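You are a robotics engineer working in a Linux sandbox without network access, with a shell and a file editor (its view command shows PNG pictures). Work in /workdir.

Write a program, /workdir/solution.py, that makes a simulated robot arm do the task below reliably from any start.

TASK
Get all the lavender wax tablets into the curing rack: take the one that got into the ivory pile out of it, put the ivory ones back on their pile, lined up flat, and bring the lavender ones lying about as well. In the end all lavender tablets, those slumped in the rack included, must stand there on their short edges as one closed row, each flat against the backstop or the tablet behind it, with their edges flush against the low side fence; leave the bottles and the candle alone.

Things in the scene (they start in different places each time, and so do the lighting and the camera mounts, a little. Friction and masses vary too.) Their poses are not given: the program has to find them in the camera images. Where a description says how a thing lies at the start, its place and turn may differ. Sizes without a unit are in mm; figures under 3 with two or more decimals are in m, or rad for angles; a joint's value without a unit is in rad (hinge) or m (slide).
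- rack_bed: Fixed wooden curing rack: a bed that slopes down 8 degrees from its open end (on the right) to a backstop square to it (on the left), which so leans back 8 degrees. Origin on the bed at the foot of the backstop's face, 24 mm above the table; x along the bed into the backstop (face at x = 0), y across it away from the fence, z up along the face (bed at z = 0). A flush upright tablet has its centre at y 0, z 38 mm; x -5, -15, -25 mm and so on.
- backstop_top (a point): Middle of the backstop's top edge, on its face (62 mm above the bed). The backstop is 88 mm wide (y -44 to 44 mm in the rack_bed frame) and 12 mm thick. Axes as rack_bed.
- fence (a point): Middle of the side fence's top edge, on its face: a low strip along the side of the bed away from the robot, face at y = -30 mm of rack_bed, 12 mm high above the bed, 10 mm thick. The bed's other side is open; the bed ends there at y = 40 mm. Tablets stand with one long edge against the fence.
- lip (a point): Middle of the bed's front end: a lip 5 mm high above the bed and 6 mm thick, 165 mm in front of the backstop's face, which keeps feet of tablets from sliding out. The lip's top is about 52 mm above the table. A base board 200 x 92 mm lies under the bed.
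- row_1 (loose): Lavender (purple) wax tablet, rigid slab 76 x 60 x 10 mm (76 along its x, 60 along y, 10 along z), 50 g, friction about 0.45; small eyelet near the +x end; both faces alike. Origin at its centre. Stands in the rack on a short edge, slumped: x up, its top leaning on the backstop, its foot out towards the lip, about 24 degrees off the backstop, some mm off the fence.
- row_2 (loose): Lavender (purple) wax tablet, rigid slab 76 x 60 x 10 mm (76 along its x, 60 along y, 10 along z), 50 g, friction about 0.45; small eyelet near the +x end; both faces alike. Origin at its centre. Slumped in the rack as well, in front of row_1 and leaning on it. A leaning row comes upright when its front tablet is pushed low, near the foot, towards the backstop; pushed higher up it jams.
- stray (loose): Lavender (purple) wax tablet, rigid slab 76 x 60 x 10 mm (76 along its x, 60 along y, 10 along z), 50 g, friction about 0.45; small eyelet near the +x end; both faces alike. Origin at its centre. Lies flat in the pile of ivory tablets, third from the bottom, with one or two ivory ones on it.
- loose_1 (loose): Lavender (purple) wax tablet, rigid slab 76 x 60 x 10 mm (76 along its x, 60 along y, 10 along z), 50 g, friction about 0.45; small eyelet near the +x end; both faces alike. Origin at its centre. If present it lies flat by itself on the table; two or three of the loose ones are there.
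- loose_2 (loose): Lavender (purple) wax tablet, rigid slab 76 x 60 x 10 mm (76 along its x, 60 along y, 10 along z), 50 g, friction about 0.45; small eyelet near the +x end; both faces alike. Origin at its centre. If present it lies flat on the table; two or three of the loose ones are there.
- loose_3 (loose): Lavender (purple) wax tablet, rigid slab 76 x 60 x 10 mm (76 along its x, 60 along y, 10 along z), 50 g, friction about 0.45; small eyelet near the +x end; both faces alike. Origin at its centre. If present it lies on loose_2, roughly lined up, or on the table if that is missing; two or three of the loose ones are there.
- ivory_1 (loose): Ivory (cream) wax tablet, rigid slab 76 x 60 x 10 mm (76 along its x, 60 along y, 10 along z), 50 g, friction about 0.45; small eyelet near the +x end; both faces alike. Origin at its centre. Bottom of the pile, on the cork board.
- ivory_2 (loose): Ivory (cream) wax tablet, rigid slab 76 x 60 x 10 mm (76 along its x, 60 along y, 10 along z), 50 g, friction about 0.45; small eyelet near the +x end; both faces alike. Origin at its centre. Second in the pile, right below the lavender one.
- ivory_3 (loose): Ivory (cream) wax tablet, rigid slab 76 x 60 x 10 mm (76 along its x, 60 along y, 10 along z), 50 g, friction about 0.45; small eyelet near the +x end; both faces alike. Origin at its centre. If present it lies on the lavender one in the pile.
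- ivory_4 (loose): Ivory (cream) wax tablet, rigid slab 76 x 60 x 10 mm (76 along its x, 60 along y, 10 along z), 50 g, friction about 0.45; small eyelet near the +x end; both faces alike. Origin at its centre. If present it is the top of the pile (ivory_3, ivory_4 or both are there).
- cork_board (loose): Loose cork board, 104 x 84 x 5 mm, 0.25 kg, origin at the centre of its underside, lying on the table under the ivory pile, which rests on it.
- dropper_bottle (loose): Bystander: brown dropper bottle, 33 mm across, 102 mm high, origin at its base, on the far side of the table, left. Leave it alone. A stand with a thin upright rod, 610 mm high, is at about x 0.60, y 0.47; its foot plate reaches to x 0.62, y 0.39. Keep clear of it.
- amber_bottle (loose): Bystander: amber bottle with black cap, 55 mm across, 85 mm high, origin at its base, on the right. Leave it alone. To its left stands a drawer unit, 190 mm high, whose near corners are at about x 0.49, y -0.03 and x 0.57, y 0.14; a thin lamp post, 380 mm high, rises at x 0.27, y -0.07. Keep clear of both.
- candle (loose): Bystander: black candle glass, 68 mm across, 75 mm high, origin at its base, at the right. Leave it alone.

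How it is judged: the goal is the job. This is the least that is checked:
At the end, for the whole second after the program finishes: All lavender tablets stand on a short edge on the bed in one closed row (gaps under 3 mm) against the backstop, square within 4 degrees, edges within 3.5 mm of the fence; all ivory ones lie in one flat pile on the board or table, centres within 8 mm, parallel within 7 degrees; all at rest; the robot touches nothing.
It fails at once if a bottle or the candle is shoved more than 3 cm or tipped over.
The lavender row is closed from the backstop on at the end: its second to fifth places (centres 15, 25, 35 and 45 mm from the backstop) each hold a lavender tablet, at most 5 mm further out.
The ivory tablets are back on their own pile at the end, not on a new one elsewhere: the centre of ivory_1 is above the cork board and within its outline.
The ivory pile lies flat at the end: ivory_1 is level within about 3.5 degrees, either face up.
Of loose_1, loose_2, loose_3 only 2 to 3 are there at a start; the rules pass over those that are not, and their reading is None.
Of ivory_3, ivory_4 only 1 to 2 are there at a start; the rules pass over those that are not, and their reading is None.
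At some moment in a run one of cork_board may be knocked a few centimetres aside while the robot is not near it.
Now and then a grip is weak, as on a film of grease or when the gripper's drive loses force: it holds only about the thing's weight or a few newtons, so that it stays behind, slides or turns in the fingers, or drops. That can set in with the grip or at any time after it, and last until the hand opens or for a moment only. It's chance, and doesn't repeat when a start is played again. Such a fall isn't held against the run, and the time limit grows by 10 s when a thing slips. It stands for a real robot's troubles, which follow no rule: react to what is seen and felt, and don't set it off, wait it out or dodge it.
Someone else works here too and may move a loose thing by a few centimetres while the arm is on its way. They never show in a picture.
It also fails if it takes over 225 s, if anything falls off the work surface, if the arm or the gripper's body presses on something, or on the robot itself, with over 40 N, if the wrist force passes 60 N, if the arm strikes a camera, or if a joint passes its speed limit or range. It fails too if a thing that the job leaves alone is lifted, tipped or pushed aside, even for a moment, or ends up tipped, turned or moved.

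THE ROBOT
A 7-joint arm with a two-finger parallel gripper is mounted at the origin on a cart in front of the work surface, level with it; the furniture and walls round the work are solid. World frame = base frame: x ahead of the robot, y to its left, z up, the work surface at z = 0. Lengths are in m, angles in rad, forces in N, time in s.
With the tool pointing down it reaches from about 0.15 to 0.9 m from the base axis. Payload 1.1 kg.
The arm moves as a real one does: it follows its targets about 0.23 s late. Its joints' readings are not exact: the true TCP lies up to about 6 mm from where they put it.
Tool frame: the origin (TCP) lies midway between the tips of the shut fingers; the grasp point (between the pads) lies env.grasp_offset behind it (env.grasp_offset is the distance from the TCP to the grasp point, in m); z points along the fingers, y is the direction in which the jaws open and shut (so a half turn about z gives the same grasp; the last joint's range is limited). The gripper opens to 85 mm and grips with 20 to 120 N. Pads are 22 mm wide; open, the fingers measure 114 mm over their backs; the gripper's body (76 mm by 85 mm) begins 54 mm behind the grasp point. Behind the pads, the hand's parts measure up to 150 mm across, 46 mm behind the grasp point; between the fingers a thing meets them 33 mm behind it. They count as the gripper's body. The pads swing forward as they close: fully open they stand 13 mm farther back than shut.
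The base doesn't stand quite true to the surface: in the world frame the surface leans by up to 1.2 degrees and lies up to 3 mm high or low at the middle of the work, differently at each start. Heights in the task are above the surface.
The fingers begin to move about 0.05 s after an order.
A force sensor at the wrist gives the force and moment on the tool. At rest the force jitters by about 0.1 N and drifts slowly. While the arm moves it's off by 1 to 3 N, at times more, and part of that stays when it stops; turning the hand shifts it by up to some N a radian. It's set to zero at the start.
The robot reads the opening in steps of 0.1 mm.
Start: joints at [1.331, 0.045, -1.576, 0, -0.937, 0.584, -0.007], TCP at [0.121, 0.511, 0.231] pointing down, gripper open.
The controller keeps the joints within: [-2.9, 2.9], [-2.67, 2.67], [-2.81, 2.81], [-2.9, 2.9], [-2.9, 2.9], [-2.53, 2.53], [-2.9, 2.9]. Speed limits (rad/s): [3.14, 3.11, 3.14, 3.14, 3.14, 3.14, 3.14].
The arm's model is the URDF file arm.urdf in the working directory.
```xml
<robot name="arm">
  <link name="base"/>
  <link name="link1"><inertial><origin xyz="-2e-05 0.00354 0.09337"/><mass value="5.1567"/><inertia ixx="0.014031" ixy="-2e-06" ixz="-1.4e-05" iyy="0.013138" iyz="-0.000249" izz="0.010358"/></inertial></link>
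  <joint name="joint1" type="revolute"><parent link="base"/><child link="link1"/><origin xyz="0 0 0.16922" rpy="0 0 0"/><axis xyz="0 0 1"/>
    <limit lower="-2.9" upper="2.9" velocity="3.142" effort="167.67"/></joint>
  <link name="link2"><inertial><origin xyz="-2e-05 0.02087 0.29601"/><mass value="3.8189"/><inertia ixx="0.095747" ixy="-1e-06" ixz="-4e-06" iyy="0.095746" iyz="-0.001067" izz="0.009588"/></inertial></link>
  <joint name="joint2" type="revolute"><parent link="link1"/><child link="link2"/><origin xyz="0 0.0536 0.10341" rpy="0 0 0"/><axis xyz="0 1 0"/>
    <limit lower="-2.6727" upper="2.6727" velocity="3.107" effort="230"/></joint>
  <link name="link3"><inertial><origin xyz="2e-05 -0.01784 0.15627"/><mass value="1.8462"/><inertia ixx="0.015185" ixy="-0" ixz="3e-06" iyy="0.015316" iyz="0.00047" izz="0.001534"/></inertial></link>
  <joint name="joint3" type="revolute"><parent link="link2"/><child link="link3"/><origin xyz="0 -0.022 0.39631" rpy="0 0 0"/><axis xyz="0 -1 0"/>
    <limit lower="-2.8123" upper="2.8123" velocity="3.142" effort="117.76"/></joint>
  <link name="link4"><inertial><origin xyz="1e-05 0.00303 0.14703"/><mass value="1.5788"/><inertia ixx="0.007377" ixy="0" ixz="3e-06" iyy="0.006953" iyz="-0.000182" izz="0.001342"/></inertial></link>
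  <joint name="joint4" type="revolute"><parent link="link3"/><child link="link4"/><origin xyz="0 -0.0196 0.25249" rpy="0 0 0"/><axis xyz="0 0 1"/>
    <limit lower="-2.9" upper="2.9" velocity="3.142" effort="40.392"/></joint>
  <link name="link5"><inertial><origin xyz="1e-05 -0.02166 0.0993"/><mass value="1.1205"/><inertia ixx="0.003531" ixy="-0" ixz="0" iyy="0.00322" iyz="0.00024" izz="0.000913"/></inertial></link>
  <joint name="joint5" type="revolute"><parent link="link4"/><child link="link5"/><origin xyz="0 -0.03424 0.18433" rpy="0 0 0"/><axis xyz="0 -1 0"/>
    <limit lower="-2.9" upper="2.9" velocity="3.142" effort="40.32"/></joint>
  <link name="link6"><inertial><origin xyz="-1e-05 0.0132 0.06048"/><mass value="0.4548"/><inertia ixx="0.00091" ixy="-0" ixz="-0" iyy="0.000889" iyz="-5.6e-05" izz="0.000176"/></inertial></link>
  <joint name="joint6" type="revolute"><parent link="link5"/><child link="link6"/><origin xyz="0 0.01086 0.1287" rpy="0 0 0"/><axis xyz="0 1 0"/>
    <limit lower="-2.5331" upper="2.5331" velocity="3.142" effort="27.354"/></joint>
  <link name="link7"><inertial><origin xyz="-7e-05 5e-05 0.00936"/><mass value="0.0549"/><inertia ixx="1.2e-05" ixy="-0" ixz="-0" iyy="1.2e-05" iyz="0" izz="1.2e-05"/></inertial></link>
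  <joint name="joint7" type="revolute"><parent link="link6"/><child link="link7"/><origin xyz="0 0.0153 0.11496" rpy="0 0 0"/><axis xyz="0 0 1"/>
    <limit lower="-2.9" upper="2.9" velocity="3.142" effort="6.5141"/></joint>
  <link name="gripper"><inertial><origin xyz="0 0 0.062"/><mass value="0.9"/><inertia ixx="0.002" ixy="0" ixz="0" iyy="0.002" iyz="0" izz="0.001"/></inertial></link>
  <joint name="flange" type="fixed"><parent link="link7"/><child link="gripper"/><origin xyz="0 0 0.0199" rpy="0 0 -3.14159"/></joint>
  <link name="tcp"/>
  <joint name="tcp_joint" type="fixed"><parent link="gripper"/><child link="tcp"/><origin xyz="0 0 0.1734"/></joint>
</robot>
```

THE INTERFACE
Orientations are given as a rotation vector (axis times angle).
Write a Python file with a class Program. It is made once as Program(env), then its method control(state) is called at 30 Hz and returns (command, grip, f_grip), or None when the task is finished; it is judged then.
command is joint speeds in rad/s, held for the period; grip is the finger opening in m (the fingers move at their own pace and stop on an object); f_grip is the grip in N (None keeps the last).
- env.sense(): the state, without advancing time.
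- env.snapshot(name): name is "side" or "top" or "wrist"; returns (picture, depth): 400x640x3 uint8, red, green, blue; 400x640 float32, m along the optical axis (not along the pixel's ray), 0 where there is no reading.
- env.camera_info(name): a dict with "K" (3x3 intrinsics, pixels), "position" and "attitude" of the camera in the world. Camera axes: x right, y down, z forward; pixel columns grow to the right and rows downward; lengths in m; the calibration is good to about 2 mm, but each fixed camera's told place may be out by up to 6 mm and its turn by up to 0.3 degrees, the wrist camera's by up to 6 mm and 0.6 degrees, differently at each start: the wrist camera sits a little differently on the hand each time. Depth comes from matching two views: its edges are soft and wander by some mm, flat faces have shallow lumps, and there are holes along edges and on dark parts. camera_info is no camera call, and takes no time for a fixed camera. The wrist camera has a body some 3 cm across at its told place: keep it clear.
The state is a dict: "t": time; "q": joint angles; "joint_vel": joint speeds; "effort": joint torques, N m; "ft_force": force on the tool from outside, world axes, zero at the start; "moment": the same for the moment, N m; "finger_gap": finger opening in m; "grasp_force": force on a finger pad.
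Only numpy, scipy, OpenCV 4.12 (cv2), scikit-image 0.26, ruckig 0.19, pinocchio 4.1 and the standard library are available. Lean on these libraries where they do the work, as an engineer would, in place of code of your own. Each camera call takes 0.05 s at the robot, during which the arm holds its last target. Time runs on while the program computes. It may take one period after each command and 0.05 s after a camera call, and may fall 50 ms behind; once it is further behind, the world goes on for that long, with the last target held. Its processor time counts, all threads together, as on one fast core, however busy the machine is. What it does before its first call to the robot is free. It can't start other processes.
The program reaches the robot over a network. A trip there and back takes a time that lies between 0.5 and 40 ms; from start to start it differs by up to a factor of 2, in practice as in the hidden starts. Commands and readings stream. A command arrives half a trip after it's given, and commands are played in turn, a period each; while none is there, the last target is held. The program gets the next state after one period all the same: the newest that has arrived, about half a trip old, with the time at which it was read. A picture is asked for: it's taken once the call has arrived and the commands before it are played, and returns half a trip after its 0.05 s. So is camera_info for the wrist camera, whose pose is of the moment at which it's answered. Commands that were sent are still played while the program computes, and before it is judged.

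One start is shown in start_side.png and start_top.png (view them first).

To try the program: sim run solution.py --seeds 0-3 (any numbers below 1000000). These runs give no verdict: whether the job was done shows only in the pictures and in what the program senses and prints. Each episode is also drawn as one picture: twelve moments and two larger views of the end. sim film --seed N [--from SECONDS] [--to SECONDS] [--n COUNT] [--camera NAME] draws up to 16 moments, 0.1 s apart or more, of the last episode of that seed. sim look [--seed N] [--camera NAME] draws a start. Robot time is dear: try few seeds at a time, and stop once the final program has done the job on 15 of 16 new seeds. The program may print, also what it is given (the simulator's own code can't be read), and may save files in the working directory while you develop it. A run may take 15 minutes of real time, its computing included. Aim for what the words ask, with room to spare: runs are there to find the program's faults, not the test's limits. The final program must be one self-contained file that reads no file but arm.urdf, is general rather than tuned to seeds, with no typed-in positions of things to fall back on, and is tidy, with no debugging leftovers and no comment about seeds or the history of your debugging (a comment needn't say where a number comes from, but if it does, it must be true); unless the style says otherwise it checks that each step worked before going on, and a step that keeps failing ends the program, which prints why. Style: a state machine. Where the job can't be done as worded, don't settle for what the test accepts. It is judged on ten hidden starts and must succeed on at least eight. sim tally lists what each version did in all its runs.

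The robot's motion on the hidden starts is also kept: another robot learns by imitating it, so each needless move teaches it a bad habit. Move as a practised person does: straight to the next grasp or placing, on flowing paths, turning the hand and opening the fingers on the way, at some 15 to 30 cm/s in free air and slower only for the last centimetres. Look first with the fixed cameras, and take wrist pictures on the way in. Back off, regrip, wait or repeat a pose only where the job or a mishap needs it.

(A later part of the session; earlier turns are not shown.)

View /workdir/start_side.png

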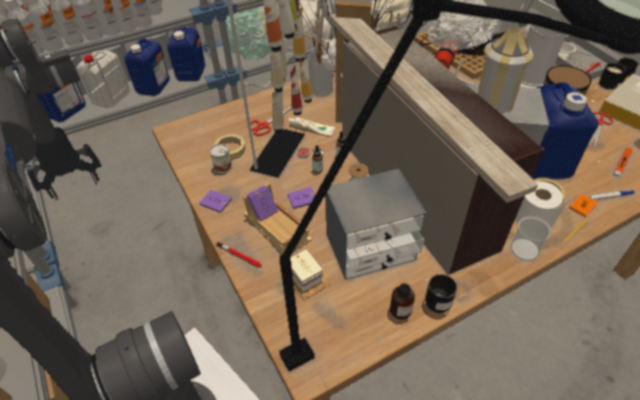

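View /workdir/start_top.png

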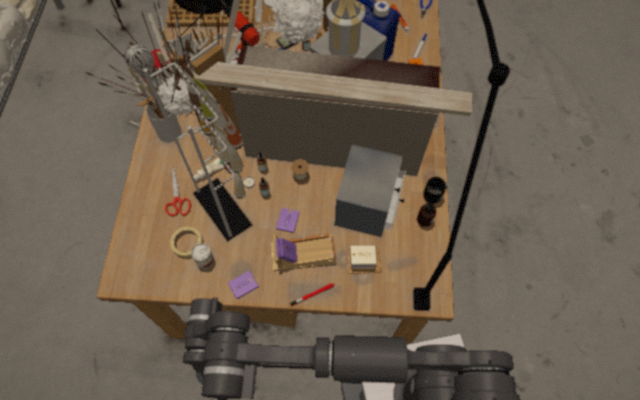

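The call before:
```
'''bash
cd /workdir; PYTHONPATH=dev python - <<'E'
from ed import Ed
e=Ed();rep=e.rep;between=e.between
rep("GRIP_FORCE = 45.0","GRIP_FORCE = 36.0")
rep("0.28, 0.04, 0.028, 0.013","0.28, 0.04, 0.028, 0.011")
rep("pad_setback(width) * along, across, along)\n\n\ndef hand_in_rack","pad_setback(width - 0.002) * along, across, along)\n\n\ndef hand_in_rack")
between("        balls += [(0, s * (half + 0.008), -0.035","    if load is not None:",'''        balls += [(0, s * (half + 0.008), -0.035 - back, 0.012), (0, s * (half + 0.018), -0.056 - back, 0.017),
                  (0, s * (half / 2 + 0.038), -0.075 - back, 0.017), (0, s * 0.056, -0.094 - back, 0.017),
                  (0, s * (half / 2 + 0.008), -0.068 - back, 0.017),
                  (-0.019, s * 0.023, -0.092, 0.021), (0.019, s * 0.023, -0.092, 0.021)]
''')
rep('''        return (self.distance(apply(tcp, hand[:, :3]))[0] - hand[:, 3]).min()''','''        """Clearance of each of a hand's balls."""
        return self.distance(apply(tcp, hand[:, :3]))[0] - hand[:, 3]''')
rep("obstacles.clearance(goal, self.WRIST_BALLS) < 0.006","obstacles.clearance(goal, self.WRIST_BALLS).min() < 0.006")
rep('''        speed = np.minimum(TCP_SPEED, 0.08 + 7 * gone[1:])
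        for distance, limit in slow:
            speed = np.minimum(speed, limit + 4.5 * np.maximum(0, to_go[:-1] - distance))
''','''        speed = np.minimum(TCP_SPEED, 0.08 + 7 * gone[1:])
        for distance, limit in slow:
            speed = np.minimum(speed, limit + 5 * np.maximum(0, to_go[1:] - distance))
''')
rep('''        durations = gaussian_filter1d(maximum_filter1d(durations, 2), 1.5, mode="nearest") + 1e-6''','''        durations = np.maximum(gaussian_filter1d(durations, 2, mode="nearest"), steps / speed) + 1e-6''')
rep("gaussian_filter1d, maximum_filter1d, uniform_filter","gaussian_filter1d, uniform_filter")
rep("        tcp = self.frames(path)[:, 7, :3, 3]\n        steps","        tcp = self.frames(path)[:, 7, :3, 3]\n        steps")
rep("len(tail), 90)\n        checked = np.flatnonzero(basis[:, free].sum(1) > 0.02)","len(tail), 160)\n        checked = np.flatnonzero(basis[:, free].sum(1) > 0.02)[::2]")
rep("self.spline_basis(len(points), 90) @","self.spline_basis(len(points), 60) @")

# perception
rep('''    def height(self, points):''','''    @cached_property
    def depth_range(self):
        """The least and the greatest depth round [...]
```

```text
seed 0: ran (68.98 s, 1.09 s of it while the program computed)
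  peaks (forces smoothed over 0.04 s; joint_speed as a share of its limit): {'wrist_N': 28.08, 'joint_speed': 0.62}; upsets: ['cork_board knocked at 42.6 s']
  printed:
          row front [-20.4   0.1  38. ] tilt 0.9
       6.9 s  2 tablets stand in the row
       9.7 s  holding 1 lavender
          row front [-30.  -0.  38.] tilt 0.2
      12.5 s  3 tablets stand in the row
      15.0 s  holding 1 lavender
      20.0 s  holding 1 lavender
          row front [-40.5   0.9  38. ] tilt 0.4
      22.7 s  4 tablets stand in the row
      25.6 s  holding 1 lavender
          row front [-50.4   0.6  38.5] tilt 3.2
      28.4 s  check_row: the row is not closed and flush
          row front [-50.7   0.1  38. ] tilt 0.2
      32.5 s  5 tablets stand in the row
      36.3 s  holding 1 ivory
      41.2 s  holding 1 ivory
      45.8 s  pick: the tablet lies elsewhere
      47.7 s  holding 1 lavender
          row front [-60.1   0.2  38.6] tilt 4.4
      51.3 s  check_row: the row is not closed and flush
          row front [-59.8  -0.   38. ] tilt 0.2
      55.5 s  6 tablets stand in the row
      58.2 s  holding 1 ivory
      61.2 s  3 tablets lie on the pile
      63.8 s  holding 1 ivory
      66.6 s  4 tablets lie on the pile
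      67.5 s  done: 6 lavender tablets in the row, 4 ivory ones on the pile
    LOG 53_39_f52104
seed 1: ran (38.18 s, 0.44 s of it while the program computed)
  peaks (forces smoothed over 0.04 s; joint_speed as a share of its limit): {'wrist_N': 19.89, 'joint_speed': 0.61}
  printed:
          row front [-20.4  -0.1  38. ] tilt 0.3
       6.8 s  2 tablets stand in the row
       9.7 s  holding 1 lavender
      11.7 s  stand: the hand met something
          row front [-30.1   0.2  38. ] tilt 0.3
      14.3 s  3 tablets stand in the row
      17.1 s  holding 1 lavender
          row front [-39.9   0.   38. ] tilt 0.2
      20.0 s  4 tablets stand in the row
      22.5 s  holding 2 ivory
      27.8 s  holding 1 lavender
          row front [-49.8   0.4  38. ] tilt 0.1
      30.4 s  5 tablets stand in the row
      33.1 s  holding 2 ivory
      35.7 s  4 tablets lie on the pile
      36.6 s  done: 5 lavender tablets in the row, 4 ivory ones on the pile
    LOG 45_35_7de165
seed 2: ran (46.1 s, 0.72 s of it while the program computed)
  peaks (forces smoothed over 0.04 s; joint_speed as a share of its limit): {'wrist_N': 20.58, 'joint_speed': 0.62}; upsets: ['cork_board knocked at 37.8 s']
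  printed:
          row front [-20.    0.1  38. ] tilt 0.4
       6.9 s  2 tablets stand in the row
       9.9 s  holding 1 lavender
          row front [-30.    0.1  38. ] tilt 0.1
      13.1 s  3 tablets stand in the row
      16.3 s  holding 1 lavender
          row front [-40.1   0.2  38. ] tilt 0.1
      19.5 s  4 tablets stand in the row
      22.5 s  holding 2 ivory
      27.5 s  holding 1 lavender
      28.2 s  lay_aside: the tablet slipped out of the hand
      30.5 s  holding 1 lavender
          row front [-49.9   1.9  38.9] tilt 6.5
      33.6 s  check_row: the row is not closed and flush
          row front [-50.5   0.2  38.1] tilt 0.4
      38.0 s  5 tablets stand in the row
      40.7 s  holding 2 ivory
      41.8 s  restack: the pile lies elsewhere
      43.7 s  4 tablets lie on the pile
      44.6 s  done: 5 lavender tablets in the row, 4 ivory ones on the pile
    LOG 48_29_41ffb0
seed 3: ran (52.25 s, 1.23 s of it while the program computed)
  peaks (forces smoothed over 0.04 s; joint_speed as a share of its limit): {'wrist_N': 24.8, 'joint_speed': 0.62}; upsets: ['loose_1 was moved 25 mm at 1.7 s', 'cork_board knocked at 35.4 s']
  printed:
          row front [-19.9   0.3  38. ] tilt 0.2
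       6.8 s  2 tablets stand in the row
       9.5 s  holding 1 lavender
          row front [-29.9   0.5  38. ] tilt 0.3
      12.4 s  3 tablets stand in the row
      15.4 s  holding 1 lavender
          row front [-40.   -0.1  38. ] tilt 0.1
      18.4 s  4 tablets stand in the row
      20.1 s  pick: the tablet is not in view
      24.2 s  holding 1 ivory
      29.1 s  holding 1 lavender
      33.6 s  holding 1 lavender
          row front [-50.    0.1  38. ] tilt 0.2
      36.8 s  5 tablets stand in the row
      39.3 s  holding 1 ivory
      40.6 s  restack: the pile is not in view
      42.4 s  restack: no clear way to the pile
      46.6 s  holding 1 ivory
      49.9 s  3 tablets lie on the pile
      50.7 s  done: 5 lavender tablets in the row, 3 ivory ones on the pile
    LOG 46_31_fe7736
seed 0 drawn, picture: /workdir/pics/film_39_0.png
seed 1 drawn, picture: /workdir/pics/film_39_1.png
seed 2 drawn, picture: /workdir/pics/film_39_2.png
seed 3 drawn, picture: /workdir/pics/film_39_3.png
4 run

real	5m18.551s
user	0m0.165s
sys	0m0.082s
```

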